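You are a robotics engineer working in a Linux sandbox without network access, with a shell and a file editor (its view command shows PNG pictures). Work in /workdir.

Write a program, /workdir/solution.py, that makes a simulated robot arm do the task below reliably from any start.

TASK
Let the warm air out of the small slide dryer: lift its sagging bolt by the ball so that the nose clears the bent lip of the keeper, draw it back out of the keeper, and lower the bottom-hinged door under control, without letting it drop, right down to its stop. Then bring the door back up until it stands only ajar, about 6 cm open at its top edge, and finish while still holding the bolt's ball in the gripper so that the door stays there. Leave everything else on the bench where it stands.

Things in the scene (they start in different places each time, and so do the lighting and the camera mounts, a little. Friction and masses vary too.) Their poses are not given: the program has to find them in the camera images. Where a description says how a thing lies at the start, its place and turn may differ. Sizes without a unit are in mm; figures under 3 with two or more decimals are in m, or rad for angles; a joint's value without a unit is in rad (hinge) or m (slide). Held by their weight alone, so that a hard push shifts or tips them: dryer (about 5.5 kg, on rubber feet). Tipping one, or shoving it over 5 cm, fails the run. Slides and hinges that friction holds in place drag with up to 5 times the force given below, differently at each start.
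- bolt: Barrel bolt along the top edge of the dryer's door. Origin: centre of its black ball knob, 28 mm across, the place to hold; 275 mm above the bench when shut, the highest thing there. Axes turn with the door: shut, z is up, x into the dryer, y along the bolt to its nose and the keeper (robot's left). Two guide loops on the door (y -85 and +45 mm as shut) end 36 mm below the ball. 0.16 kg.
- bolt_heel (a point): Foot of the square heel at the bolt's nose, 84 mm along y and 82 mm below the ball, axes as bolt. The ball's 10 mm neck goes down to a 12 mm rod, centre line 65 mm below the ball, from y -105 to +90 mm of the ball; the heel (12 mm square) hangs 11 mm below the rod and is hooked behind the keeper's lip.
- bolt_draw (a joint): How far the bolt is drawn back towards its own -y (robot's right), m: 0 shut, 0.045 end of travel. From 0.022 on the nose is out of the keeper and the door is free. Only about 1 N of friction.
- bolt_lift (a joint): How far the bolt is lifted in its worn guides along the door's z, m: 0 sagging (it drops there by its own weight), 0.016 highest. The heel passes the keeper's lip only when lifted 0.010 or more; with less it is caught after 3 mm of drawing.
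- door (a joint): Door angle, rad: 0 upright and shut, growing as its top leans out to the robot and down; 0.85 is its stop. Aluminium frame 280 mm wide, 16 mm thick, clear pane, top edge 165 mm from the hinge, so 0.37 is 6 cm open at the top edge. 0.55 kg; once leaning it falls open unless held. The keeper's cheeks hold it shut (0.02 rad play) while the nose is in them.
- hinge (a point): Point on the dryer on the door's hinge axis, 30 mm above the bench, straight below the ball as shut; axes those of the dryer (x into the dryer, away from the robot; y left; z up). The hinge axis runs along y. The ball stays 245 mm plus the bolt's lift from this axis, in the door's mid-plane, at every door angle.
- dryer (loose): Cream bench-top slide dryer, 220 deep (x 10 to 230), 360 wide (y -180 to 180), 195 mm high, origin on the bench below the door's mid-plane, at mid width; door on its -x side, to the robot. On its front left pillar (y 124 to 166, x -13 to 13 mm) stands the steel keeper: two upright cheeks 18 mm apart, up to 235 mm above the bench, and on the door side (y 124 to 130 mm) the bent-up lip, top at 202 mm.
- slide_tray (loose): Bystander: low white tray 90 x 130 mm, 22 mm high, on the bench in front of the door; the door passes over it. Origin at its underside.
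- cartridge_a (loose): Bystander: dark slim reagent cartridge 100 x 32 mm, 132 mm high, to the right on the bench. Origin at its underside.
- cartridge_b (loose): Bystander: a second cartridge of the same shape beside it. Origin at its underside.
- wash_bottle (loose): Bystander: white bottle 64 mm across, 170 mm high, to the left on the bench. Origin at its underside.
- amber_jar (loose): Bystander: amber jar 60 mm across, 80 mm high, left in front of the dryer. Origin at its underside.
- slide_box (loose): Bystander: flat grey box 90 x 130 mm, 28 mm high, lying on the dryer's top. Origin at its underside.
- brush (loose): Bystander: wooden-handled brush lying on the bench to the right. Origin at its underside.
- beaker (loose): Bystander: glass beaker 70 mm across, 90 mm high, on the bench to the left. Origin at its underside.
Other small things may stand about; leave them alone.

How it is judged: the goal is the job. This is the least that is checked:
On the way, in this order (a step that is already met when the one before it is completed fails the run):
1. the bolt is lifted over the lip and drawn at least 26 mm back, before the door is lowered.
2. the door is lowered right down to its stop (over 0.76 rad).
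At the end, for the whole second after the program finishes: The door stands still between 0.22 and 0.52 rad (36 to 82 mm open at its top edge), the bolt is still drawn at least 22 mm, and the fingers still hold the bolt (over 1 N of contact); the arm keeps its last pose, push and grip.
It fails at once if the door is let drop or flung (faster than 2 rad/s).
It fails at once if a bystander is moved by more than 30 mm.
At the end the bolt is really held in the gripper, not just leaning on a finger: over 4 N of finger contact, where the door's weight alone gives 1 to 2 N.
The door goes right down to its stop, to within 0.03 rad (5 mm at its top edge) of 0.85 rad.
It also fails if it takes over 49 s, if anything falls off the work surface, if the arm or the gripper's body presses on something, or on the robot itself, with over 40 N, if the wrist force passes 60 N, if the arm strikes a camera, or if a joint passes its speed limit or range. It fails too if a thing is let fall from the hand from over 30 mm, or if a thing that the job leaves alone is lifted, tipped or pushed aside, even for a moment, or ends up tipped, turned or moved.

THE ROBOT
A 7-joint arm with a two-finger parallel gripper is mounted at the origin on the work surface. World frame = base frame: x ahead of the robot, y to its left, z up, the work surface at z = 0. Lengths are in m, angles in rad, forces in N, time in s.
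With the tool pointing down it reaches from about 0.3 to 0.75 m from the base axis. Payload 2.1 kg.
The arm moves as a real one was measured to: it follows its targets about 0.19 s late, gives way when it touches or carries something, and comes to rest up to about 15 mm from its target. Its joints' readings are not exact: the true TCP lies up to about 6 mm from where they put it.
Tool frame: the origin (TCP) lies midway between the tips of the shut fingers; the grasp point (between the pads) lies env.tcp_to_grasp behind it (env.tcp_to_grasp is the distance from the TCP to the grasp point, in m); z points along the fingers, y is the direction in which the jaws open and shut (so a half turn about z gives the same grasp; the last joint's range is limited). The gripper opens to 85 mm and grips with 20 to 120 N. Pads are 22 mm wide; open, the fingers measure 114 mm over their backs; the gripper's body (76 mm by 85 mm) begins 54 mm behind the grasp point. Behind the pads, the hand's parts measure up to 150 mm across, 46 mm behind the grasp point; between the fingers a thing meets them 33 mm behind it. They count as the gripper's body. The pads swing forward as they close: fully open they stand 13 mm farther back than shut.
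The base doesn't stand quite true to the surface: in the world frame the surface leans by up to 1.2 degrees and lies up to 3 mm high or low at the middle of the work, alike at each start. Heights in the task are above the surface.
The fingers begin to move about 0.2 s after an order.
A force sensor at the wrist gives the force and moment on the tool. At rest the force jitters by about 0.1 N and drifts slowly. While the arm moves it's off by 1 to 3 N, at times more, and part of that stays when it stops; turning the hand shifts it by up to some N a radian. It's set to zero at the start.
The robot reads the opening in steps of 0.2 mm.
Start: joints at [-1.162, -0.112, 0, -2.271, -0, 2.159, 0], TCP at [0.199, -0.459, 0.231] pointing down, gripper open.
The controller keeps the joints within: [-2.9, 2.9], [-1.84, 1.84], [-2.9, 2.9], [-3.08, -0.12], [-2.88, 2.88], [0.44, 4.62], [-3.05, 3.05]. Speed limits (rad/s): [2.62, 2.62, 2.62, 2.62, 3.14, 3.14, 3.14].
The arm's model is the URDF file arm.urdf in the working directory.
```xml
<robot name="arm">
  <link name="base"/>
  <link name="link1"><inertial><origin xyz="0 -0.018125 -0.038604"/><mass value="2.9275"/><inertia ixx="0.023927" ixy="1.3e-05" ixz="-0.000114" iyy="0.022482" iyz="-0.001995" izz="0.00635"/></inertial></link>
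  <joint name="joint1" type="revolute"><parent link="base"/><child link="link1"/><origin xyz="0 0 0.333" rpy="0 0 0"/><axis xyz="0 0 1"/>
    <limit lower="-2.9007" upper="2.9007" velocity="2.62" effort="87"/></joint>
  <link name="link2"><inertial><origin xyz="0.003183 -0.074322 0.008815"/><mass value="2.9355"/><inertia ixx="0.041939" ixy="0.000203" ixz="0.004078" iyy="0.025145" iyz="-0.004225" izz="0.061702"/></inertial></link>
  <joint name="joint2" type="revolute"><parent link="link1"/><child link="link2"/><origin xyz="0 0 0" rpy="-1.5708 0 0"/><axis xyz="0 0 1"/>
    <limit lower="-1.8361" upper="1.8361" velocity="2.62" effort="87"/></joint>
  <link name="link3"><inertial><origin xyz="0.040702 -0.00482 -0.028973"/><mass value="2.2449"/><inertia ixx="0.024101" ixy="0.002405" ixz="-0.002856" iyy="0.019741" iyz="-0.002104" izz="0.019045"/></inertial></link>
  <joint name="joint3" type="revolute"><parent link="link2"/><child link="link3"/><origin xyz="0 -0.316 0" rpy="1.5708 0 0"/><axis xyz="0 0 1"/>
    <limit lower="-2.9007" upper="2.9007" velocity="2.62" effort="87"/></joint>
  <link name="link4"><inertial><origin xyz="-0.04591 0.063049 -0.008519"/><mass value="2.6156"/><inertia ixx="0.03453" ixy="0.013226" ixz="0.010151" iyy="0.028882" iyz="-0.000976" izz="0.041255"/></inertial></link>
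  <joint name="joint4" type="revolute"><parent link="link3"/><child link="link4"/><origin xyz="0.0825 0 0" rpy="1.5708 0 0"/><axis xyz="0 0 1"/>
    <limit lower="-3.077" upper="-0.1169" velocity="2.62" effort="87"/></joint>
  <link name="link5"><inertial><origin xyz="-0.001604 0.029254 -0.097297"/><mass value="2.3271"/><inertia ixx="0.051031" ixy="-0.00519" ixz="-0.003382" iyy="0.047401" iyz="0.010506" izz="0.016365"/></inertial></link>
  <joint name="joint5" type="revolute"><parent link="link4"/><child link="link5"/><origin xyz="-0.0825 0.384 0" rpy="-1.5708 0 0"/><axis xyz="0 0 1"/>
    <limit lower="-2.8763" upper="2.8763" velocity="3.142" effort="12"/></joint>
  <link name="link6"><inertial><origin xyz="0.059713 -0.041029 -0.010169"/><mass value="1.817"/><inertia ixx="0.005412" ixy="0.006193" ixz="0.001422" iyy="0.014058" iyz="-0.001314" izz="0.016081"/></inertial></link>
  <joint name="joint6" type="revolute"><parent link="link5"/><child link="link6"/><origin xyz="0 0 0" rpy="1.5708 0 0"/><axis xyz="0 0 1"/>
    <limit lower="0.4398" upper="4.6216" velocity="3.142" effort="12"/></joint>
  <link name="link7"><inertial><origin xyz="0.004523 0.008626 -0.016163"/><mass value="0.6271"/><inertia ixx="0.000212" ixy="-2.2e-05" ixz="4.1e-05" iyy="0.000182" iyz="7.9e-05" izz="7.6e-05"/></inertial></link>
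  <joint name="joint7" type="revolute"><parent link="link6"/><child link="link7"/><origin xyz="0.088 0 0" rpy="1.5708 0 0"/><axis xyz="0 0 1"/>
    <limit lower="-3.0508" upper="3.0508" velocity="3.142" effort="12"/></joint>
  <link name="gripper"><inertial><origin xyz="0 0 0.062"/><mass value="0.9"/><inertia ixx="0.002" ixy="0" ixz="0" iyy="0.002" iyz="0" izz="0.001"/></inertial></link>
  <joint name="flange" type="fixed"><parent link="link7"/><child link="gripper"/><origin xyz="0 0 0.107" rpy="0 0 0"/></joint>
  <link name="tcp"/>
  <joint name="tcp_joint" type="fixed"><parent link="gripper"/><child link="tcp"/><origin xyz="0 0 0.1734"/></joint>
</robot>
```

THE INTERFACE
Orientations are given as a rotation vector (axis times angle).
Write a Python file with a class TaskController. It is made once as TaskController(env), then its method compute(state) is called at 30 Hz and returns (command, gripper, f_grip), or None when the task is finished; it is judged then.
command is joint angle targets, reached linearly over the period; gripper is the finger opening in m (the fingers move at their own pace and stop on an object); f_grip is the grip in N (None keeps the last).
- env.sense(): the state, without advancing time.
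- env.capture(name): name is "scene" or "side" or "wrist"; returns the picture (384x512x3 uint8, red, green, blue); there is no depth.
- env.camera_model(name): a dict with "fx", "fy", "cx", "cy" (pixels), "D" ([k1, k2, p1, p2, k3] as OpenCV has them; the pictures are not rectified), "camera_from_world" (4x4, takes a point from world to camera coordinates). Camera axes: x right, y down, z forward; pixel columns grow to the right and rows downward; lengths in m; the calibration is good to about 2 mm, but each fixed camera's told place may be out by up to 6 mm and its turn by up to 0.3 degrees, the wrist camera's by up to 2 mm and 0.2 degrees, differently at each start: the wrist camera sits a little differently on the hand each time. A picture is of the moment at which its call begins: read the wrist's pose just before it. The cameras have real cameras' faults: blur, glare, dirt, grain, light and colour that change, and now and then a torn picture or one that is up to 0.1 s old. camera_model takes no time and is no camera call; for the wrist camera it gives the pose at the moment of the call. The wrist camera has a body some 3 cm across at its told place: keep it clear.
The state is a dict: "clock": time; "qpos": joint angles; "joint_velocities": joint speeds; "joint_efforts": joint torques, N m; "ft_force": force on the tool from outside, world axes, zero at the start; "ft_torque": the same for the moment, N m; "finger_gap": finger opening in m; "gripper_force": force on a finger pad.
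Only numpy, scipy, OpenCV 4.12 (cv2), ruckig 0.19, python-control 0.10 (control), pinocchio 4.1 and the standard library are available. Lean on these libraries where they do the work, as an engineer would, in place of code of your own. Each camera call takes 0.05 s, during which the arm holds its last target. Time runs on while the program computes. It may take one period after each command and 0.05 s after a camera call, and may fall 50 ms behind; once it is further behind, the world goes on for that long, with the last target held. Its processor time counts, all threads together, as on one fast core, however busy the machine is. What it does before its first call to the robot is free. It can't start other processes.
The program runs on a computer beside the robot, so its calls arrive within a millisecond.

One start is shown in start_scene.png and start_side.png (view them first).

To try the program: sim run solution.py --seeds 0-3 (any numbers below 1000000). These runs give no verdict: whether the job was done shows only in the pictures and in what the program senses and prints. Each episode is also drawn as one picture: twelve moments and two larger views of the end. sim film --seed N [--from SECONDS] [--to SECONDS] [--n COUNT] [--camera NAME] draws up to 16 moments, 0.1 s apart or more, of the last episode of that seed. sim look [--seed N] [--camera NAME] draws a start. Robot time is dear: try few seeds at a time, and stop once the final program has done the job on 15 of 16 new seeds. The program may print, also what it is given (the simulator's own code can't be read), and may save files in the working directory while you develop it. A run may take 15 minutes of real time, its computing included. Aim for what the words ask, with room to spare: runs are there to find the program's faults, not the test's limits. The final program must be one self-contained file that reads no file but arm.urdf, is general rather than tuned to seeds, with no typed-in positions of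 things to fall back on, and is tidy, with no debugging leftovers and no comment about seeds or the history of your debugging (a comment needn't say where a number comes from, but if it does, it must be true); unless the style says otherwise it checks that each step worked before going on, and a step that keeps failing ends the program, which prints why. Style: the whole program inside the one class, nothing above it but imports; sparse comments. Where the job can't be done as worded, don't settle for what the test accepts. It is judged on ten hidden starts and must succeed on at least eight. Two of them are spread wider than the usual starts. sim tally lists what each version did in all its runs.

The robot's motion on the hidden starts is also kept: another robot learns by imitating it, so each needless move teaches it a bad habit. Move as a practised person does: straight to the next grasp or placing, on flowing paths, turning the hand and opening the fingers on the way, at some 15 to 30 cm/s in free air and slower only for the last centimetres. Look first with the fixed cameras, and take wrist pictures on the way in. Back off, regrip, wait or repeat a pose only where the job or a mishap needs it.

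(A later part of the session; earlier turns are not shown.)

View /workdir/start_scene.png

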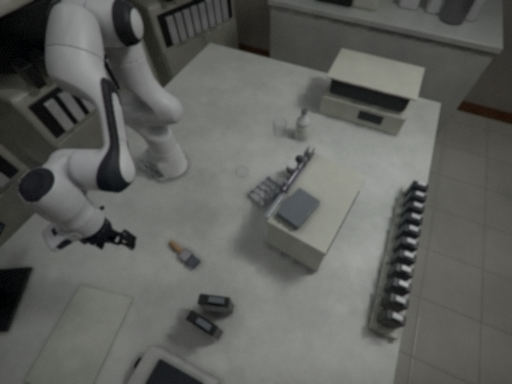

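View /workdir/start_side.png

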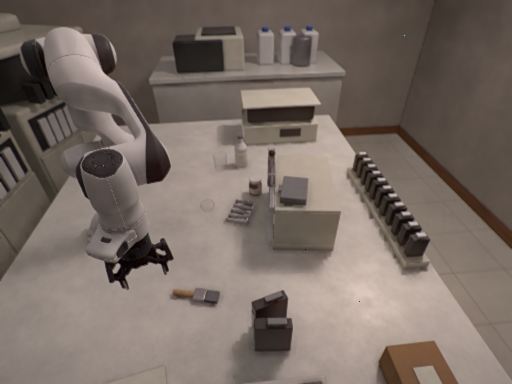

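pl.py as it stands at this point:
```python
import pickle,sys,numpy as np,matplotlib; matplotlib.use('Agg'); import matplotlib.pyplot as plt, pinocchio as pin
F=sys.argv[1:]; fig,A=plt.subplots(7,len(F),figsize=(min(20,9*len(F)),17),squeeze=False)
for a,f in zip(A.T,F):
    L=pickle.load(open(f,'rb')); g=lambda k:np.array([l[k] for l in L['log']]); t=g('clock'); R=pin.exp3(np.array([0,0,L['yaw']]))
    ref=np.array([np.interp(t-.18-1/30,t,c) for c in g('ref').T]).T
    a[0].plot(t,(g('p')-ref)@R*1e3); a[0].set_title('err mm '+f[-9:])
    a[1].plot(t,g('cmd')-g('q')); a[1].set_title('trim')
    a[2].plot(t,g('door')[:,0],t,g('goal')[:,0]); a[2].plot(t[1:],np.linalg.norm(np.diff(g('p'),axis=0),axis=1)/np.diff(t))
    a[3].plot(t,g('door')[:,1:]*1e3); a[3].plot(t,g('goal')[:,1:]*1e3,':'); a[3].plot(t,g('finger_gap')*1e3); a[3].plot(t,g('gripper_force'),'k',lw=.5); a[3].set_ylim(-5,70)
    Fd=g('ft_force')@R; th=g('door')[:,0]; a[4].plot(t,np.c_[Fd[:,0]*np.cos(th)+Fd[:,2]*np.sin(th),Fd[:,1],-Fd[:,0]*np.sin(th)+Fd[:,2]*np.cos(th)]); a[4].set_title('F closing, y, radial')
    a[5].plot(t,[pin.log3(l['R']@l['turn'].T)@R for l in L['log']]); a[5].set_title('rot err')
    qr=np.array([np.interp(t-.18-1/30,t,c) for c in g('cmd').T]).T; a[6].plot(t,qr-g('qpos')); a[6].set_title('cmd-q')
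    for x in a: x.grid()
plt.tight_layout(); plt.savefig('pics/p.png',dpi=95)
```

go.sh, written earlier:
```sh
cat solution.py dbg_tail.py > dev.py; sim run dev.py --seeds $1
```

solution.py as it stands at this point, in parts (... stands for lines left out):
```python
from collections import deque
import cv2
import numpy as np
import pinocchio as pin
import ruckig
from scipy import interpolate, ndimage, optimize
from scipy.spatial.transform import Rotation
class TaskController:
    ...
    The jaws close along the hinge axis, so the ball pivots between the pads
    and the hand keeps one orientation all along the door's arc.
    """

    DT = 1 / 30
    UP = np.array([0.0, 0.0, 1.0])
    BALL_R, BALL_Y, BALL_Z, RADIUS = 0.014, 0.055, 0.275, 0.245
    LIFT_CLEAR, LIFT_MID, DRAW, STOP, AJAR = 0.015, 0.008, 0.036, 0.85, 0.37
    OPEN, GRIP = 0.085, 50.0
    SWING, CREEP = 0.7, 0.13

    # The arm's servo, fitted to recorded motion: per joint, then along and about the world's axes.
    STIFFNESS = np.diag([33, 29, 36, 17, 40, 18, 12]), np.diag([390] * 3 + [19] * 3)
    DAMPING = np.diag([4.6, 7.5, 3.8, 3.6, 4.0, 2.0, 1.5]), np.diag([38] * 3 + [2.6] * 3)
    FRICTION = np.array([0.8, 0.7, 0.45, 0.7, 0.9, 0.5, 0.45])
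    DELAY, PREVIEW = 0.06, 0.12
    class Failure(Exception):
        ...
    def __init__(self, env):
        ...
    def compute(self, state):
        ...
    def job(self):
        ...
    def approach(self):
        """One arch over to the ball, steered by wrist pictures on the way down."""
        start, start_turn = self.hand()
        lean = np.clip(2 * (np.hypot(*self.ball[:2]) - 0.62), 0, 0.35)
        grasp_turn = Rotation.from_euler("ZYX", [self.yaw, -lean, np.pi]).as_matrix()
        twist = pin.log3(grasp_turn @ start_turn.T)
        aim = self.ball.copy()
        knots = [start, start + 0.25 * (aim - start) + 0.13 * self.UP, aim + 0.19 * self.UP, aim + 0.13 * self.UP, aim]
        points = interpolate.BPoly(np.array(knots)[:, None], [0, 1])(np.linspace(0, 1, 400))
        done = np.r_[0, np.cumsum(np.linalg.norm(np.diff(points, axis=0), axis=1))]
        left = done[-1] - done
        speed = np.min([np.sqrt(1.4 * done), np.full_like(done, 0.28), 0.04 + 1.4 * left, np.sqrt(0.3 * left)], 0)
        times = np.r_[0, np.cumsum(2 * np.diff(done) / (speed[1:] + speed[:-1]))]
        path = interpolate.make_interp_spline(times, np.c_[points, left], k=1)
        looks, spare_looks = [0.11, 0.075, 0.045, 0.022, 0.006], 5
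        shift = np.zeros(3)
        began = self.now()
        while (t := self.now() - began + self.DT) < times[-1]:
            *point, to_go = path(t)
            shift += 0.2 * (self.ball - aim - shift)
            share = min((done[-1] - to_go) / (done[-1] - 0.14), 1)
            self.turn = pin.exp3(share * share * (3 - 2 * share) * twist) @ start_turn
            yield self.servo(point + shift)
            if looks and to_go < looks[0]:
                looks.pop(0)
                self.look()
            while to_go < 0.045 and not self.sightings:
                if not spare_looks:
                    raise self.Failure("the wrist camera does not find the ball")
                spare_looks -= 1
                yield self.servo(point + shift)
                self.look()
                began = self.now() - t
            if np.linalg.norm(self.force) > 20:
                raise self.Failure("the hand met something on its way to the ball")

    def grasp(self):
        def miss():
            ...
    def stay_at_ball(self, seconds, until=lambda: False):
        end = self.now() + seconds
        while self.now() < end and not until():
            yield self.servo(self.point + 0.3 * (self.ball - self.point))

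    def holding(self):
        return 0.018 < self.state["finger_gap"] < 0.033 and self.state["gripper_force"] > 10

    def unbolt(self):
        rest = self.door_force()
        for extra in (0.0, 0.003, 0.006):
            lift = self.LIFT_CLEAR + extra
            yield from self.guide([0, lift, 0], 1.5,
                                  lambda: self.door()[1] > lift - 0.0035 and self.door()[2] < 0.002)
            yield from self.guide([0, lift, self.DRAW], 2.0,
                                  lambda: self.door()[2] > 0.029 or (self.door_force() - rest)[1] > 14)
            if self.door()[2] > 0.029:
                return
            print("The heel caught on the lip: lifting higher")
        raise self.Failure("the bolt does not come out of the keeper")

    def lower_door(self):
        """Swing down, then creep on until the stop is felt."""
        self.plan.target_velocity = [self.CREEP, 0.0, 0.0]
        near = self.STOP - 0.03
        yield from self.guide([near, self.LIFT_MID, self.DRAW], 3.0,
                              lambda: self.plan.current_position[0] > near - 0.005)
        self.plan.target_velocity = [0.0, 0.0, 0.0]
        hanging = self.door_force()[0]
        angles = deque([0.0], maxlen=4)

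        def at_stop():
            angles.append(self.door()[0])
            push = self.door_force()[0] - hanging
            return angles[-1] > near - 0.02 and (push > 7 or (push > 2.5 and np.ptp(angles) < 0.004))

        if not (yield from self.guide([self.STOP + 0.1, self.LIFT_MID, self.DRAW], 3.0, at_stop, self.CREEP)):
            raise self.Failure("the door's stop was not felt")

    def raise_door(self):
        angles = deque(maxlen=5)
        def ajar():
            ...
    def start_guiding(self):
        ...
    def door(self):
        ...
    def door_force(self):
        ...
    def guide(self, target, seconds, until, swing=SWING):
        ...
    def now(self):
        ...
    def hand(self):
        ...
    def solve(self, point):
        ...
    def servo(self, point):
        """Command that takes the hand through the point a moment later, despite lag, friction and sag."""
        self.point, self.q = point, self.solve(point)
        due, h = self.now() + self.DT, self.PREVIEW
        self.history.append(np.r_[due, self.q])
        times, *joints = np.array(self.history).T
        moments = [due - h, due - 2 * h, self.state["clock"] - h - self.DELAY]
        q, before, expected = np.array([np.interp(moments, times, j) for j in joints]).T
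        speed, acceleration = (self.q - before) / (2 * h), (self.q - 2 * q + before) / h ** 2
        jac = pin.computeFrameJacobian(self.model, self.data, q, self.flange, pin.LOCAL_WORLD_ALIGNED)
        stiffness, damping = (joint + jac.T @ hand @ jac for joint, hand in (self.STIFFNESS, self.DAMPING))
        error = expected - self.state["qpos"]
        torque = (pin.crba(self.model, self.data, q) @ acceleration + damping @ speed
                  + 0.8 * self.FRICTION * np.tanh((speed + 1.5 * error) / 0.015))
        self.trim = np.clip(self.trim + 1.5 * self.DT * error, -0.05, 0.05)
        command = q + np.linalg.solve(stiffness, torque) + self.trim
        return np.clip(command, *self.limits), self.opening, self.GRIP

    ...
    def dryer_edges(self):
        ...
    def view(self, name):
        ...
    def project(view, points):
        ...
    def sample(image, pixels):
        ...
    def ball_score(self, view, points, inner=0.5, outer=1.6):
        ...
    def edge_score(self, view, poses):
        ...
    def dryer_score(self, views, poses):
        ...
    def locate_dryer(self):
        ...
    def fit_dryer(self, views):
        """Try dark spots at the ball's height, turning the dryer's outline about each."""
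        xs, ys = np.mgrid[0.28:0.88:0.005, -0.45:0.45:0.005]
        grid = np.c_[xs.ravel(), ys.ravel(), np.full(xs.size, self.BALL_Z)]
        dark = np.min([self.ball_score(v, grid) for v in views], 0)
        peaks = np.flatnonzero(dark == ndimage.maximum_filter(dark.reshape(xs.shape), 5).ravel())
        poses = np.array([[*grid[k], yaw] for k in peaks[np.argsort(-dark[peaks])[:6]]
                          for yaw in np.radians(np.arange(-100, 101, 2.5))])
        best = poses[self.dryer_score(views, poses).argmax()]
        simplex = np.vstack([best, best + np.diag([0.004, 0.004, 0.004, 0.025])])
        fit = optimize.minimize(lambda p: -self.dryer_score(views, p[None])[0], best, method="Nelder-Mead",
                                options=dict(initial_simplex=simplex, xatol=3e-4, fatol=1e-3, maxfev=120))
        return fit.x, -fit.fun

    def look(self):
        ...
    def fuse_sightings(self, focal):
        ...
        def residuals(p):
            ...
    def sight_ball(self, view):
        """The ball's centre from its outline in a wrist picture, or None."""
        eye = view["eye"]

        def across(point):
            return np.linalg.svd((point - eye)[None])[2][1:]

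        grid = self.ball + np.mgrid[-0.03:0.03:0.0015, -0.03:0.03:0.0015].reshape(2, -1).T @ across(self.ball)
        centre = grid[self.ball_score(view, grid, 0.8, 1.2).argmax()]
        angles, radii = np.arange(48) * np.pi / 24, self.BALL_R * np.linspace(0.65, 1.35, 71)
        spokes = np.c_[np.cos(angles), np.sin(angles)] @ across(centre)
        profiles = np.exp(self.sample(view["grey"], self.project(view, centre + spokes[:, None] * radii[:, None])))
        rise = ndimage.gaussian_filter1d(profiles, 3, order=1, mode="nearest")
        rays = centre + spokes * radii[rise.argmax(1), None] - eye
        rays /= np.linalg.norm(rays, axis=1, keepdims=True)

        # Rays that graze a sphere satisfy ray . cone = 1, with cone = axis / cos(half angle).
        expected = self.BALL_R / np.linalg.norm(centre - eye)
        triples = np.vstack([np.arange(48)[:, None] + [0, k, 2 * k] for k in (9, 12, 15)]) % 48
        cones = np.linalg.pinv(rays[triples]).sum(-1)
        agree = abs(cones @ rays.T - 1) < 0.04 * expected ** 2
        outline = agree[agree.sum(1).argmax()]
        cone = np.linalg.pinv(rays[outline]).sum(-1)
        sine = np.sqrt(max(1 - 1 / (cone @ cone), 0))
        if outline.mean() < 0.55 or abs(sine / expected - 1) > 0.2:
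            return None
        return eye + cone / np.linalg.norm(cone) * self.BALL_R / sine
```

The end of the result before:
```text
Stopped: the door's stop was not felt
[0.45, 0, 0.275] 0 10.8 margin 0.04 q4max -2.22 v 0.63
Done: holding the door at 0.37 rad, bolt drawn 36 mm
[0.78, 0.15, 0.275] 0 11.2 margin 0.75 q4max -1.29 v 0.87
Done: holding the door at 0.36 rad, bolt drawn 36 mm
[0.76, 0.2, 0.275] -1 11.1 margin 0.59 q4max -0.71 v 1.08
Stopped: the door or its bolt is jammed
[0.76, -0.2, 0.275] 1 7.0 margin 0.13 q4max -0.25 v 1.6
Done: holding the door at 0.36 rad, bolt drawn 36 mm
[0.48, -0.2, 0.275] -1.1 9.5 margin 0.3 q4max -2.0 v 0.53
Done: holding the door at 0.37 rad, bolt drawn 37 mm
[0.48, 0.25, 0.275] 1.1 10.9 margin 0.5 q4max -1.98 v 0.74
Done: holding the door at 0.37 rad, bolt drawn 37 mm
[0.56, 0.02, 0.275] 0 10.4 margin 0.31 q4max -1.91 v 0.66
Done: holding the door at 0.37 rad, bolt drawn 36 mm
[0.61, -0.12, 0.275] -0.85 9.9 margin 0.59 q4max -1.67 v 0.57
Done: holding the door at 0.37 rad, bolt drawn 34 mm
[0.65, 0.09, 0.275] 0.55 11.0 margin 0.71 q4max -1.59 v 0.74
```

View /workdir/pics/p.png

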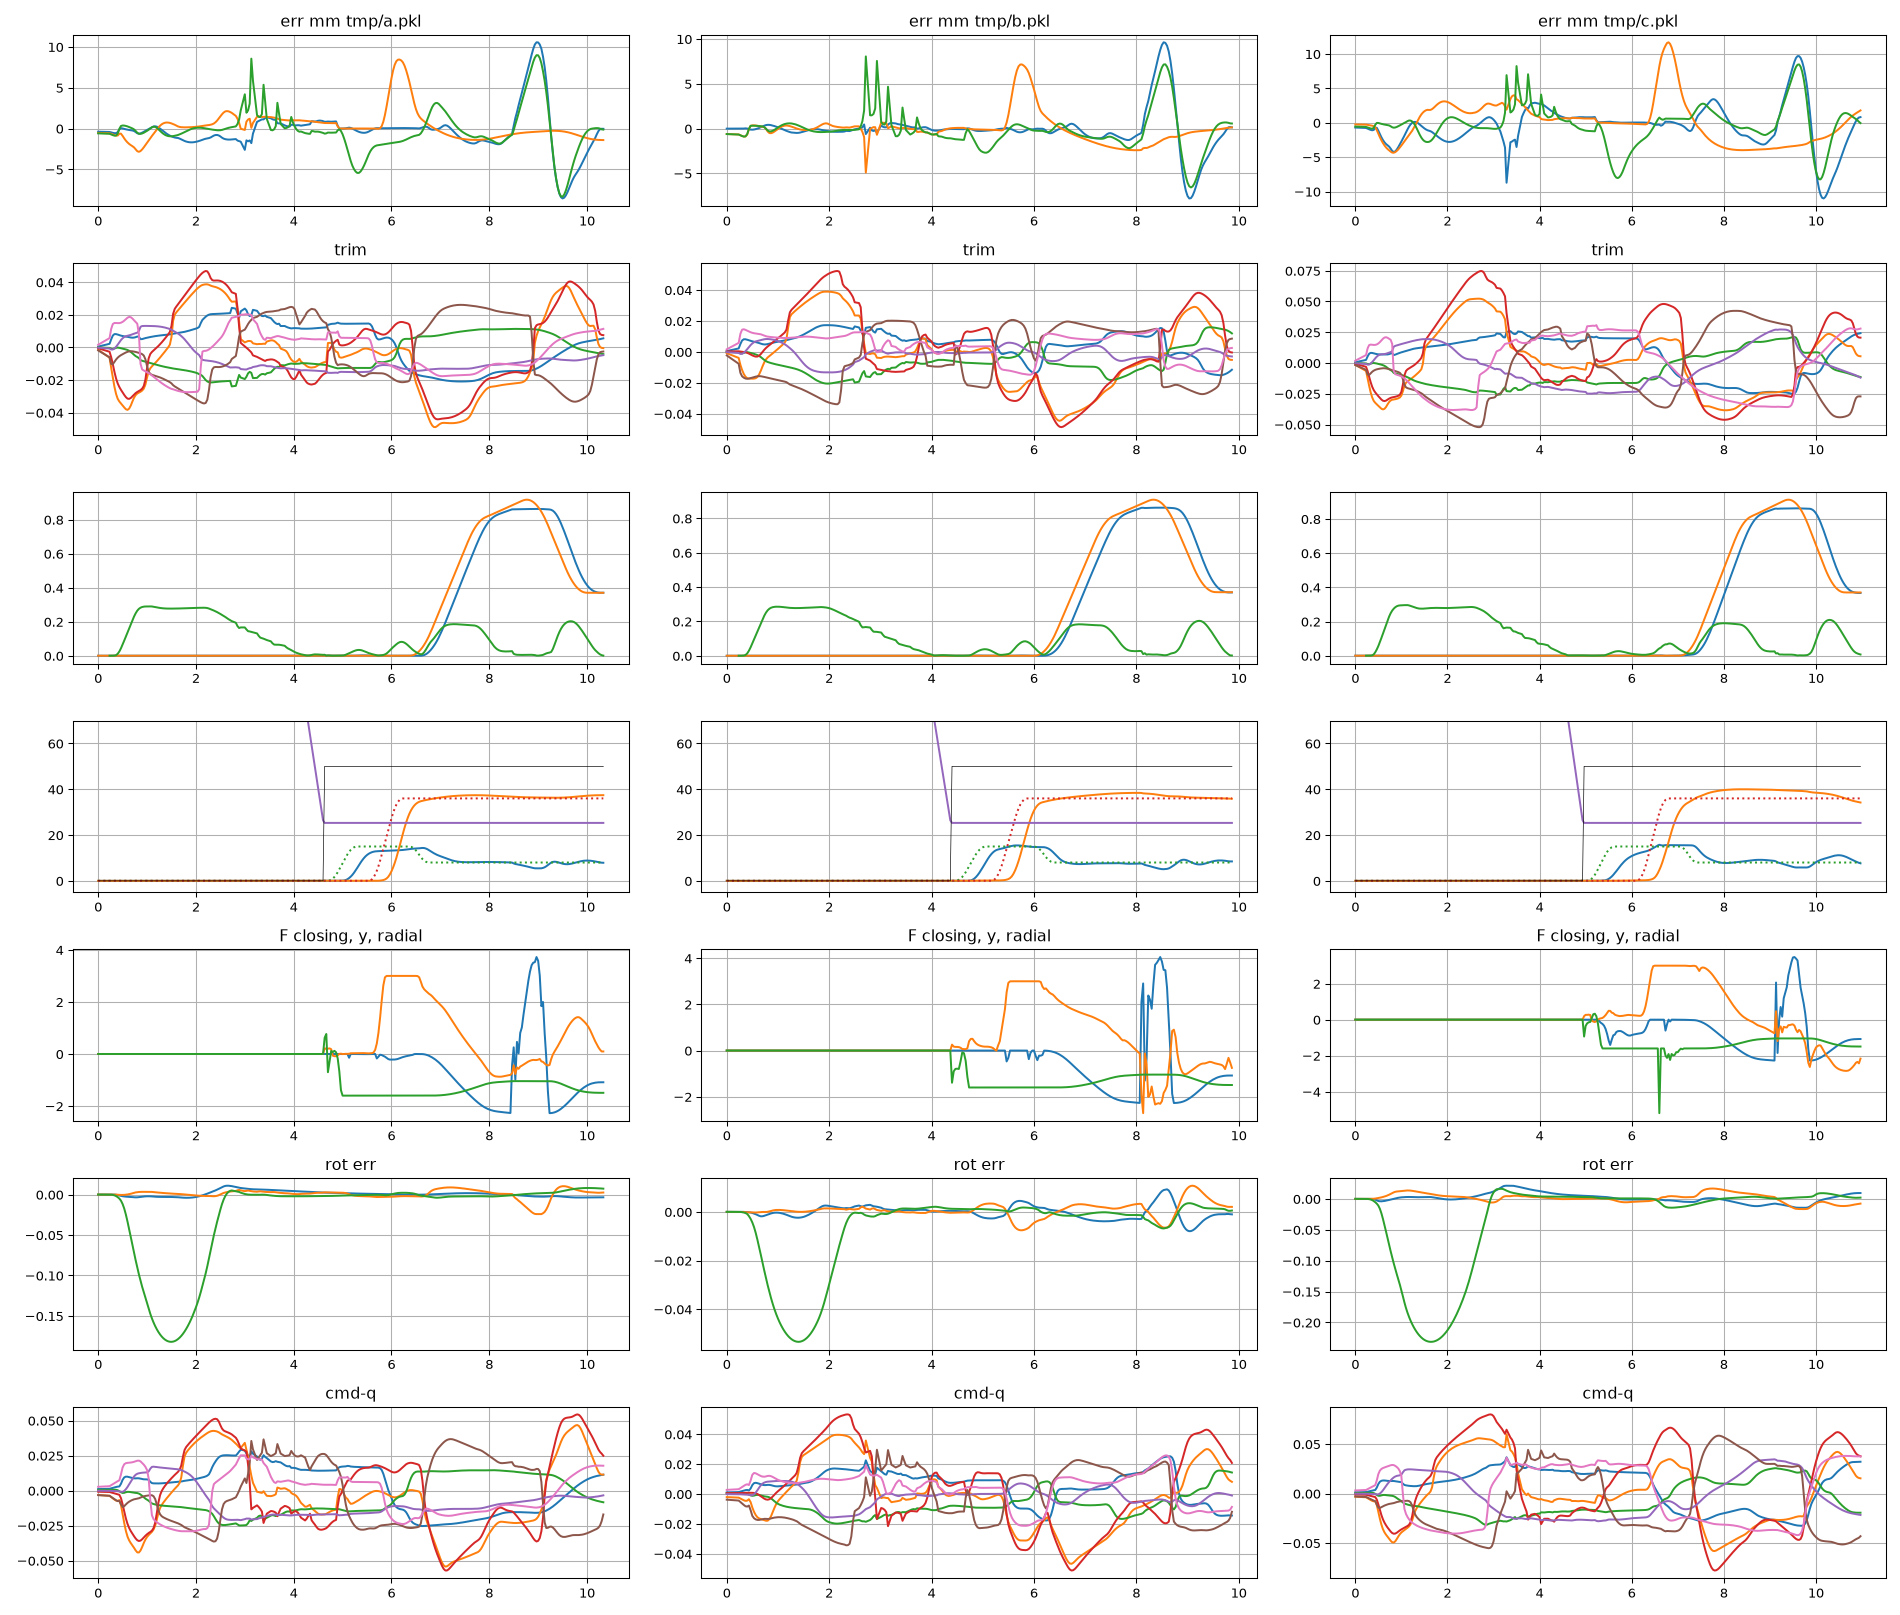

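```bash
cd /workdir; cat > ed.py <<'E'
s=open('solution.py').read()
def R(a,b):
    global s
    assert a in s,a
    s=s.replace(a,b)
R("lean = np.clip(2 * (np.hypot(*self.ball[:2]) - 0.62), 0, 0.35)","lean = np.interp(np.hypot(*self.ball[:2]), [0.42, 0.55, 0.62, 0.8], [-0.35, 0, 0, 0.45])")
R("        hanging = self.door_force()[0]\n","        hanging, trim = self.door_force()[0], self.trim\n")
R("            return angles[-1] > near - 0.02 and (push > 7 or (push > 2.5 and np.ptp(angles) < 0.004))","            stalled = np.ptp(angles) < 0.004 and self.plan.current_position[0] > self.STOP + 0.04\n            return angles[-1] > near and push > (2.5 if stalled else 8)")
R('''stop was not felt")\n''','''stop was not felt")\n        self.trim = trim\n        self.plan.current_velocity = [0.0, 0.0, 0.0]\n''')
R("        self.trim = np.clip(self.trim + 1.5","        if self.holding():\n            torque += self.BOLT_WEIGHT * jac[2]\n        self.trim = np.clip(self.trim + 1.5")
R("OPEN, GRIP = 0.085, 50.0","OPEN, GRIP, BOLT_WEIGHT = 0.085, 50.0, 1.6")
R("0.015, 0.008, 0.036","0.0145, 0.008, 0.036"); R("lift - 0.0035","lift - 0.003")
open('solution.py','w').write(s)
E
python ed.py; python off.py; mv data/r_* old; sh go.sh 3-5;  python pl.py data/r_*
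```

View /workdir/pics/p.png

```text
Done: holding the door at 0.37 rad, bolt drawn 39 mm
[0.45, 0, 0.275] 0 9.9 margin 0.25 q4max -1.96 v 0.68
Done: holding the door at 0.37 rad, bolt drawn 37 mm
[0.78, 0.15, 0.275] 0 11.0 margin 0.69 q4max -1.43 v 0.82
Done: holding the door at 0.36 rad, bolt drawn 38 mm
[0.76, 0.2, 0.275] -1 10.9 margin 0.71 q4max -0.82 v 1.03
Stopped: the door or its bolt is jammed
[0.76, -0.2, 0.275] 1 8.3 margin 0.06 q4max -0.18 v 1.8
Done: holding the door at 0.37 rad, bolt drawn 37 mm
[0.48, -0.2, 0.275] -1.1 9.3 margin 0.36 q4max -1.91 v 0.56
Done: holding the door at 0.37 rad, bolt drawn 38 mm
[0.48, 0.25, 0.275] 1.1 10.7 margin 0.52 q4max -1.95 v 0.75
Done: holding the door at 0.37 rad, bolt drawn 38 mm
[0.56, 0.02, 0.275] 0 10.2 margin 0.31 q4max -1.91 v 0.66
Done: holding the door at 0.37 rad, bolt drawn 37 mm
[0.61, -0.12, 0.275] -0.85 9.7 margin 0.59 q4max -1.67 v 0.57
Done: holding the door at 0.37 rad, bolt drawn 36 mm
[0.65, 0.09, 0.275] 0.55 10.7 margin 0.7 q4max -1.61 v 0.73
seed 3: ran (12.1 s, 0.12 s of it while the program computed)
  peaks (forces smoothed over 0.04 s; joint_speed as a share of its limit): {'wrist_N': 4.97, 'joint_speed': 0.28}
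  printed:
    score 0.762
    fixed [ 0.6819 -0.0681  0.275   0.2726]
    Done: holding the door at 0.38 rad, bolt drawn 38 mm
    end 10.15
    seen [[7.0, -5.9, -1.7], [5.6, -6.3, 1.2], [4.4, -5.6, 3.6], [3.4, -4.8, 5.2], [3.0, -4.1, 5.6], [2.8, -3.6, 5.2]] yaw 0.2726
    fused [[6.0, -6.4, -0.0], [6.2, -6.1, 0.0], [6.1, -5.7, 0.4], [5.3, -5.2, 1.7], [4.0, -4.8, 3.9], [3.3, -4.0, 4.8]]
    max [0.8597 0.0161 0.0388] final [0.3784 0.0084 0.0382] gap 0.025308 49.167582392692566
    data/r_1799188314_6852.pkl
seed 4: ran (12.02 s, 0.1 s of it while the program computed)
  peaks (forces smoothed over 0.04 s; joint_speed as a share of its limit): {'wrist_N': 4.79, 'joint_speed': 0.29}
  printed:
    score 0.647
    fixed [ 0.6325 -0.0127  0.2733 -0.0209]
    Done: holding the door at 0.38 rad, bolt drawn 37 mm
    end 10.07
    seen [[22.6, 6.7, -10.0], [15.0, -4.5, -6.7], [18.6, -2.9, -15.5], [10.7, -7.0, -7.1], [9.1, -5.4, -1.0], [7.8, -4.4, 3.1]] yaw -0.0209
    fused [[15.9, 4.6, 1.3], [12.1, -1.8, 1.7], [11.6, -2.7, 0.9], [10.1, -4.6, 0.7], [8.8, -5.1, 1.0], [7.3, -4.7, 3.9]]
    max [0.8539 0.0154 0.0378] final [0.3822 0.0077 0.0373] gap 0.02553 49.34326350688934
    data/r_1799188315_6397.pkl
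seed 5: ran (12.3 s, 0.12 s of it while the program computed)
  peaks (forces smoothed over 0.04 s; joint_speed as a share of its limit): {'wrist_N': 4.57, 'joint_speed': 0.27}
  printed:
    score 0.664
    fixed [0.5932 0.0783 0.2747 0.0259]
    Done: holding the door at 0.38 rad, bolt drawn 36 mm
    end 10.35
    seen [[11.2, -4.3, -8.7], [9.8, -4.8, -5.3], [10.6, -3.5, -7.6], [7.4, -3.4, -0.5], [7.0, -2.6, 0.2], [7.3, -1.8, -0.6]] yaw 0.0259
    fused [[6.7, -6.0, -0.0], [7.2, -5.5, -0.3], [7.8, -4.5, -1.0], [7.5, -4.0, -0.6], [7.1, -3.4, 0.1], [7.0, -2.5, -0.1]]
    max [0.8597 0.0141 0.0372] final [0.3836 0.0071 0.0356] gap 0.02553 49.14379298686981
    data/r_1799188314_6002.pkl
seed 3 drawn, picture: /workdir/pics/film_16_3.png
seed 4 drawn, picture: /workdir/pics/film_16_4.png
seed 5 drawn, picture: /workdir/pics/film_16_5.png
3 run
```

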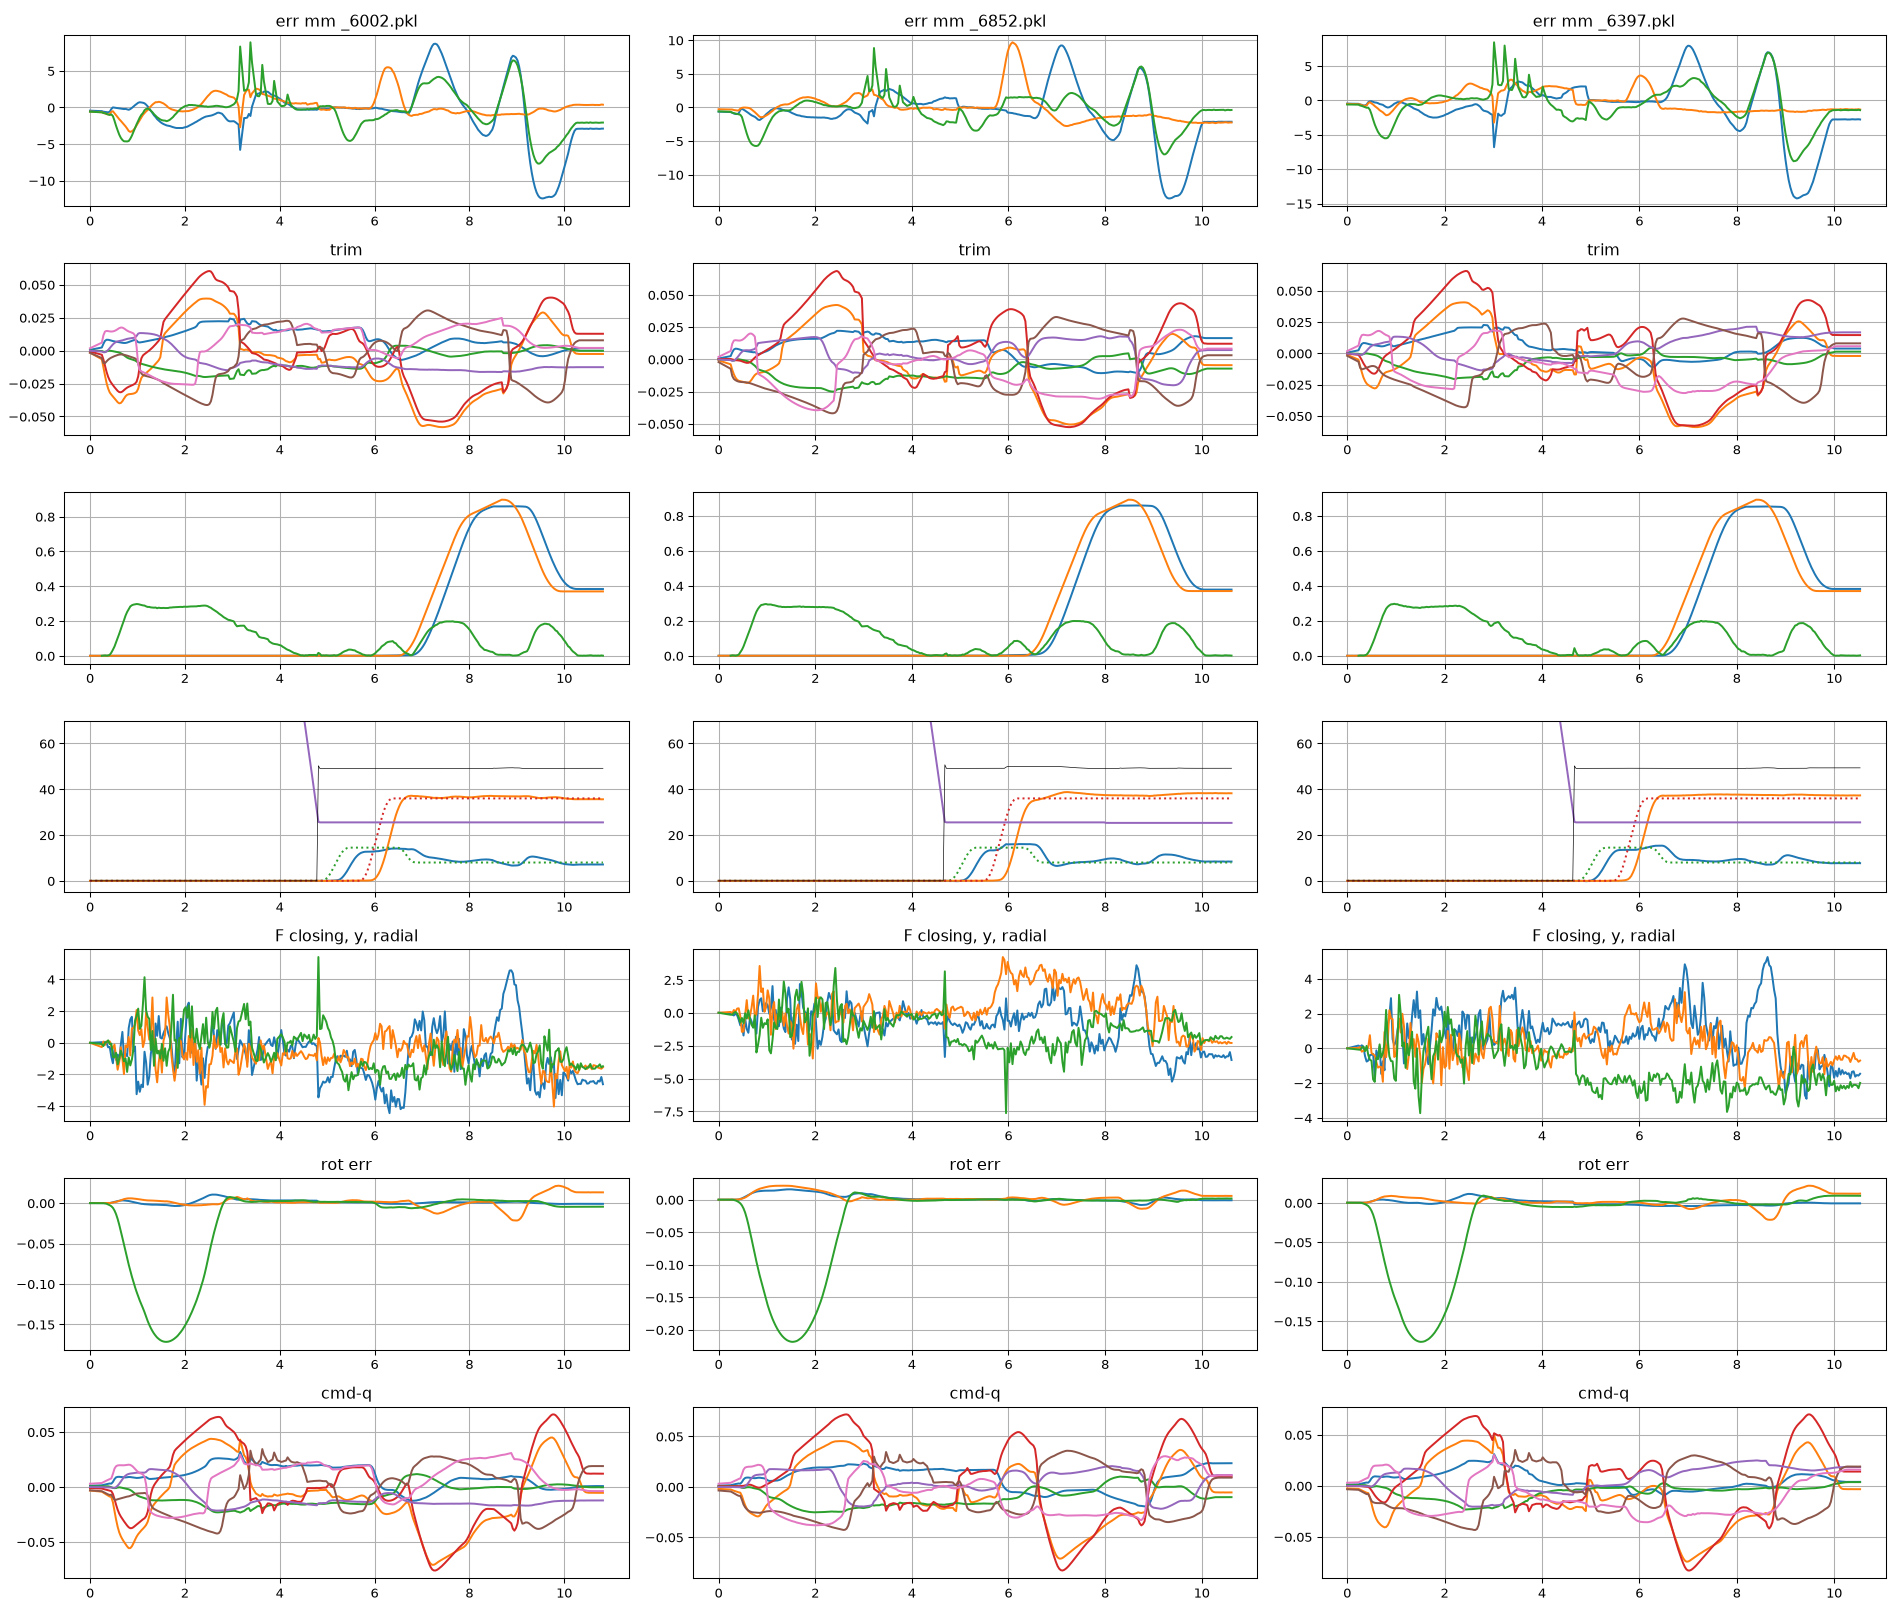

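```bash
cd /workdir; cat > ed.py <<'E'
s=open('solution.py').read()
i=s.index("            yield from self.guide([0, lift, 0]"); j=s.index('        raise self.Failure("the bolt does not')
s=s[:i]+'''            if (yield from self.guide([0, lift, 0], 2.0, lifted)):
                yield from self.guide([0, lift, self.DRAW], 2.0, lambda: drawn() or self.door_force()[1] - rest > 14)
                if drawn():
                    return
            print("The heel has not cleared the lip")
'''+s[j:]
s=s.replace("        rest = self.door_force()\n",'''        def lifted():
            return self.door()[1] > 0.0115 and self.door()[2] < 0.002

        def drawn():
            return self.door()[2] > 0.029

        rest = self.door_force()[1]
''')
open('solution.py','w').write(s)
E
python ed.py
cat > st.py <<'E'
import pickle,glob,numpy as np,pinocchio as pin
from solution import TaskController as T
np.set_printoptions(precision=3,suppress=True,linewidth=170)
rng=np.random.default_rng(0)
class E:
    def camera_model(s,n): return s.d[n][0]
    def capture(s,n): return s.d[n][1]
e=E(); c=T(e)
for f in sorted(glob.glob('data/g_*')):
    d=pickle.load(open(f,'rb')); out=[]
    for k in range(25):
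        e.d={}
        for n in ('scene','side'):
            m=dict(d[n][0]); im=d[n][1][k%2]
            if k:
                W=np.linalg.inv(m['camera_from_world']); W[:3,3]+=rng.uniform(-.004,.004,3); W[:3,:3]=pin.exp3(rng.uniform(-.004,.004,3))@W[:3,:3]; m['camera_from_world']=np.linalg.inv(W)
                im=np.clip(im*rng.uniform(.5,1.3)+rng.normal(0,2,im.shape),0,255).astype(np.uint8)
            e.d[n]=m,im
        p,s=c.fit_dryer([c.view('scene'),c.view('side')]); out.append(np.r_[p,s])
    o=np.array(out); print(o[0],abs(o-o[0]).max(0)[:4],np.sort(o[:,4])[:3])
E
python st.py
cat solution.py dbg_tail.py > fault.py; cat >> fault.py <<'E'
B2=TaskController
class TaskController(B2):
    def fuse_sightings(s,f):
        r=super().fuse_sightings(f); return r+([.011,0,0] if len(s.sightings)<=6 else [0,0,0])
    n=0
    def guide(s,t,sec,until,*a):
        s.n+=1
        if s.n==1: return (yield from super().guide([0,.004,0],sec,lambda:s.door()[1]>.002))
        if s.n==2: t=[0,.004,t[2]]
        return (yield from super().guide(t,sec,until,*a))
E
mv data/r_* old; sim run fault.py --seeds 6; python pl.py data/r_*
```

View /workdir/pics/p.png

```text
[ 0.606 -0.11   0.276 -0.847  0.783] [0.005 0.007 0.013 0.015] [0.681 0.682 0.683]
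[ 0.548  0.027  0.27  -0.037  0.614] [0.006 0.012 0.014 0.017] [0.483 0.514 0.516]
[ 0.682 -0.067  0.273  0.268  0.762] [0.005 0.01  0.012 0.013] [0.622 0.669 0.671]
[0.645 0.093 0.273 0.557 0.684] [0.006 0.013 0.013 0.016] [0.575 0.595 0.609]
[ 0.631 -0.009  0.271  0.008  0.666] [0.007 0.019 0.02  0.035] [0.577 0.586 0.586]
[0.593 0.078 0.275 0.024 0.665] [0.011 0.016 0.018 0.025] [0.565 0.588 0.593]
[ 0.537 -0.075  0.274  0.009  0.679] [0.006 0.011 0.011 0.022] [0.576 0.597 0.603]
[0.648 0.143 0.273 0.095 0.708] [0.008 0.015 0.012 0.01 ] [0.581 0.599 0.612]
seed 6: ran (13.08 s, 0.07 s of it while the program computed)
  peaks (forces smoothed over 0.04 s; joint_speed as a share of its limit): {'wrist_N': 19.18, 'joint_speed': 0.22}
  printed:
    score 0.682
    fixed [ 0.5377 -0.0748  0.2727  0.0108]
    The ball is not centred between the pads: gripping again
    The heel has not cleared the lip
    The heel has not cleared the lip
    The heel has not cleared the lip
    Stopped: the bolt does not come out of the keeper
    end 11.13
    seen [[17.8, 0.9, -13.5], [11.0, -8.5, -7.3], [8.1, -10.2, -5.7], [8.2, -10.3, -10.9], [7.4, -8.0, -2.5], [5.4, -7.9, 0.7], [5.3, -7.8, 2.1], [5.9, -7.4, 1.6]] yaw 0.0108
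    fused [[10.0, -1.7, 1.9], [7.6, -6.7, 2.1], [6.0, -9.0, 2.0], [5.5, -9.6, 0.5], [5.7, -8.9, 0.8], [4.4, -8.2, 2.8], [4.3, -8.0, 3.6], [4.2, -7.9, 3.9]]
    max [0.0059 0.0165 0.021 ] final [0.0011 0.0164 0.0023] gap 0.025308 49.93842959403992
    data/r_1799188395_5419.pkl
seed 6 drawn, picture: /workdir/pics/film_17_6.png
1 run
```

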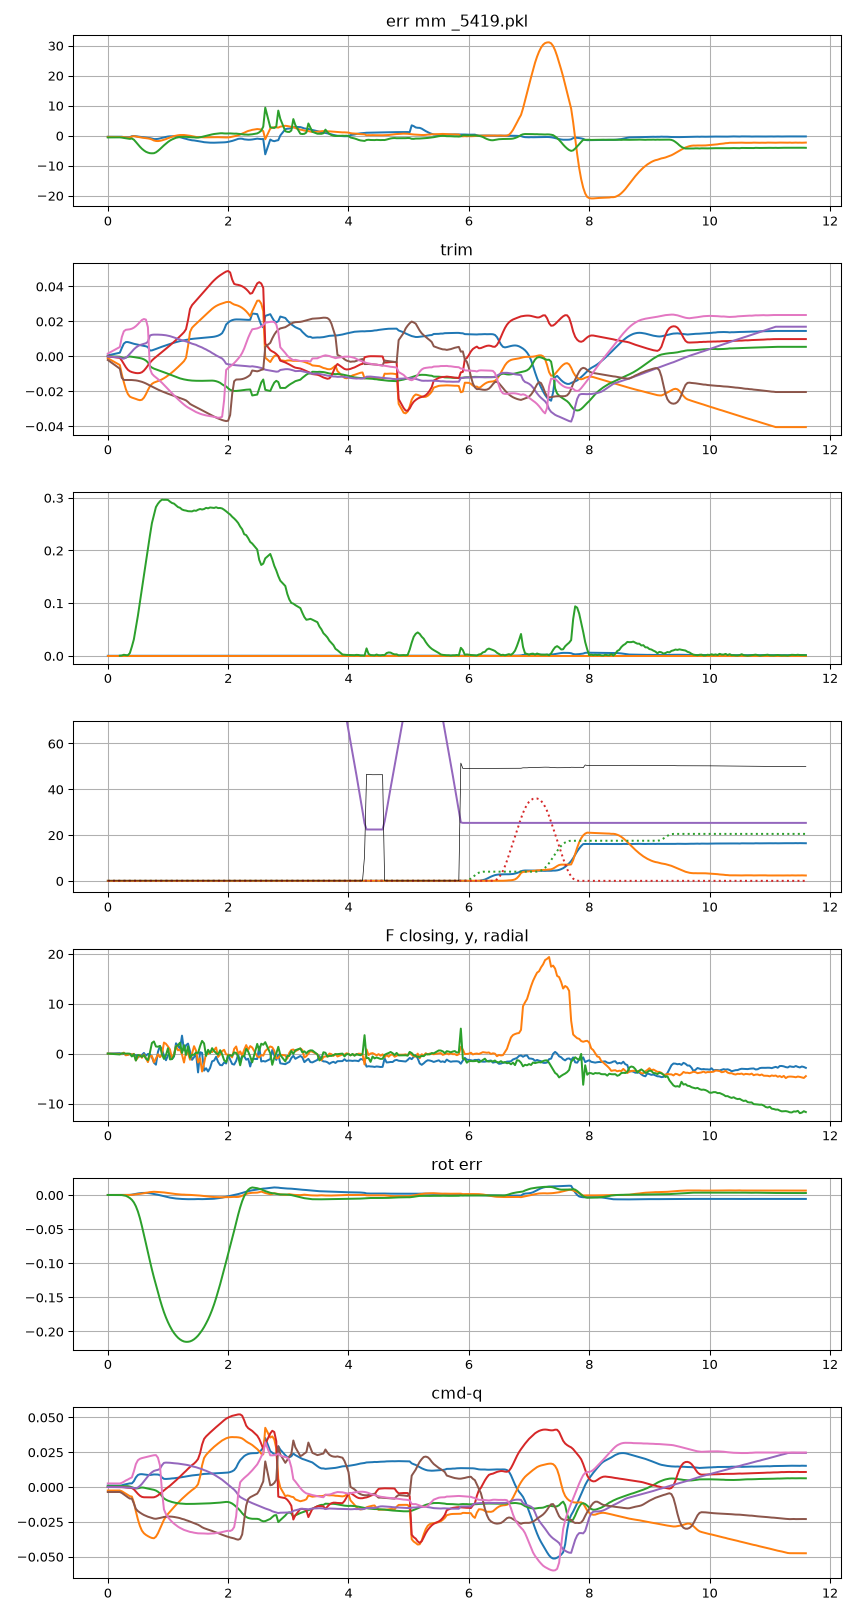

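```bash
cd /workdir; cat > ed.py <<'E'
s=open('solution.py').read()
i=s.index("    def unbolt"); j=s.index('        raise self.Failure("the bolt does not')
s=s[:i]+'''    def unbolt(self):
        def drawn():
            return self.door()[2] > 0.029

        rest = self.door_force()[1]
        for extra in (0.0, 0.003, 0.006):
            lift, trim = self.LIFT_CLEAR + extra, self.trim
            if (yield from self.guide([0, lift, 0], 2.0, lambda: self.door()[1] > 0.0115 + extra / 2)):
                yield from self.guide([0, lift, self.DRAW], 2.5, lambda: drawn() or self.door_force()[1] - rest > 12)
                if drawn():
                    return
            print("The heel has not cleared the lip")
            self.trim = trim
            self.plan.current_position = [0.0, self.plan.current_position[1], self.door()[2]]
            self.plan.current_velocity = [0.0, 0.0, 0.0]
'''+s[j:]
s=s.replace("-0.03:0.03:0.0015, -0.03:0.03:0.0015","-0.036:0.036:0.0016, -0.036:0.036:0.0016")
s=s.replace('''        fit = optimize.minimize(lambda p: -self.dryer_score(views, p[None])[0], best, method="Nelder-Mead",
''','''        fit = optimize.minimize(lambda p: 200 * (p[2] - self.BALL_Z) ** 2 - self.dryer_score(views, p[None])[0],
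                                best, method="Nelder-Mead",
''')
open('solution.py','w').write(s)
E
python ed.py; sed -n '/^B2=/,$p' fault.py > ft.txt; cat solution.py dbg_tail.py ft.txt > fault.py; mv data/r_* old; sim run fault.py --seeds 6; mv data/r_* old; python st.py
```

```text
seed 6: ran (14.38 s, 0.07 s of it while the program computed)
  peaks (forces smoothed over 0.04 s; joint_speed as a share of its limit): {'wrist_N': 15.91, 'joint_speed': 0.25}
  printed:
    score 0.681
    fixed [ 0.5373 -0.0755  0.2741  0.0105]
    The ball is not centred between the pads: gripping again
    The heel has not cleared the lip
    Done: holding the door at 0.38 rad, bolt drawn 37 mm
    end 12.43
    seen [[18.4, 1.6, -15.4], [13.6, -7.1, -13.8], [8.6, -9.3, -7.3], [9.0, -9.4, -13.2], [7.8, -7.3, -4.1], [7.0, -6.8, -2.5], [6.0, -6.9, 0.3], [6.4, -6.7, 0.1]] yaw 0.0105
    fused [[10.4, -1.1, 0.5], [8.2, -5.7, 0.5], [6.5, -8.1, 0.5], [6.0, -8.7, -1.0], [6.0, -8.1, -0.6], [5.5, -7.2, 0.4], [5.2, -7.1, 1.4], [4.9, -7.0, 2.1]]
    max [0.8599 0.0161 0.038 ] final [0.3794 0.0075 0.0371] gap 0.025308 49.19794499874115
    data/r_1799188431_5422.pkl
seed 6 drawn, picture: /workdir/pics/film_18_6.png
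1 run
[ 0.606 -0.11   0.276 -0.848  0.782] [0.006 0.006 0.01  0.017] [0.653 0.669 0.679]
[ 0.548  0.027  0.271 -0.035  0.611] [0.005 0.012 0.011 0.022] [0.498 0.512 0.512]
[ 0.682 -0.068  0.274  0.27   0.762] [0.005 0.007 0.01  0.01 ] [0.622 0.653 0.665]
[0.645 0.093 0.273 0.557 0.683] [0.007 0.009 0.009 0.018] [0.573 0.584 0.593]
[ 0.631 -0.01   0.272  0.007  0.664] [0.006 0.011 0.01  0.041] [0.56  0.562 0.582]
[0.593 0.079 0.275 0.026 0.665] [0.011 0.007 0.007 0.03 ] [0.563 0.579 0.585]
[ 0.537 -0.075  0.274  0.009  0.679] [0.006 0.01  0.007 0.024] [0.576 0.595 0.603]
[0.647 0.143 0.274 0.097 0.708] [0.008 0.011 0.009 0.013] [0.572 0.591 0.601]
```

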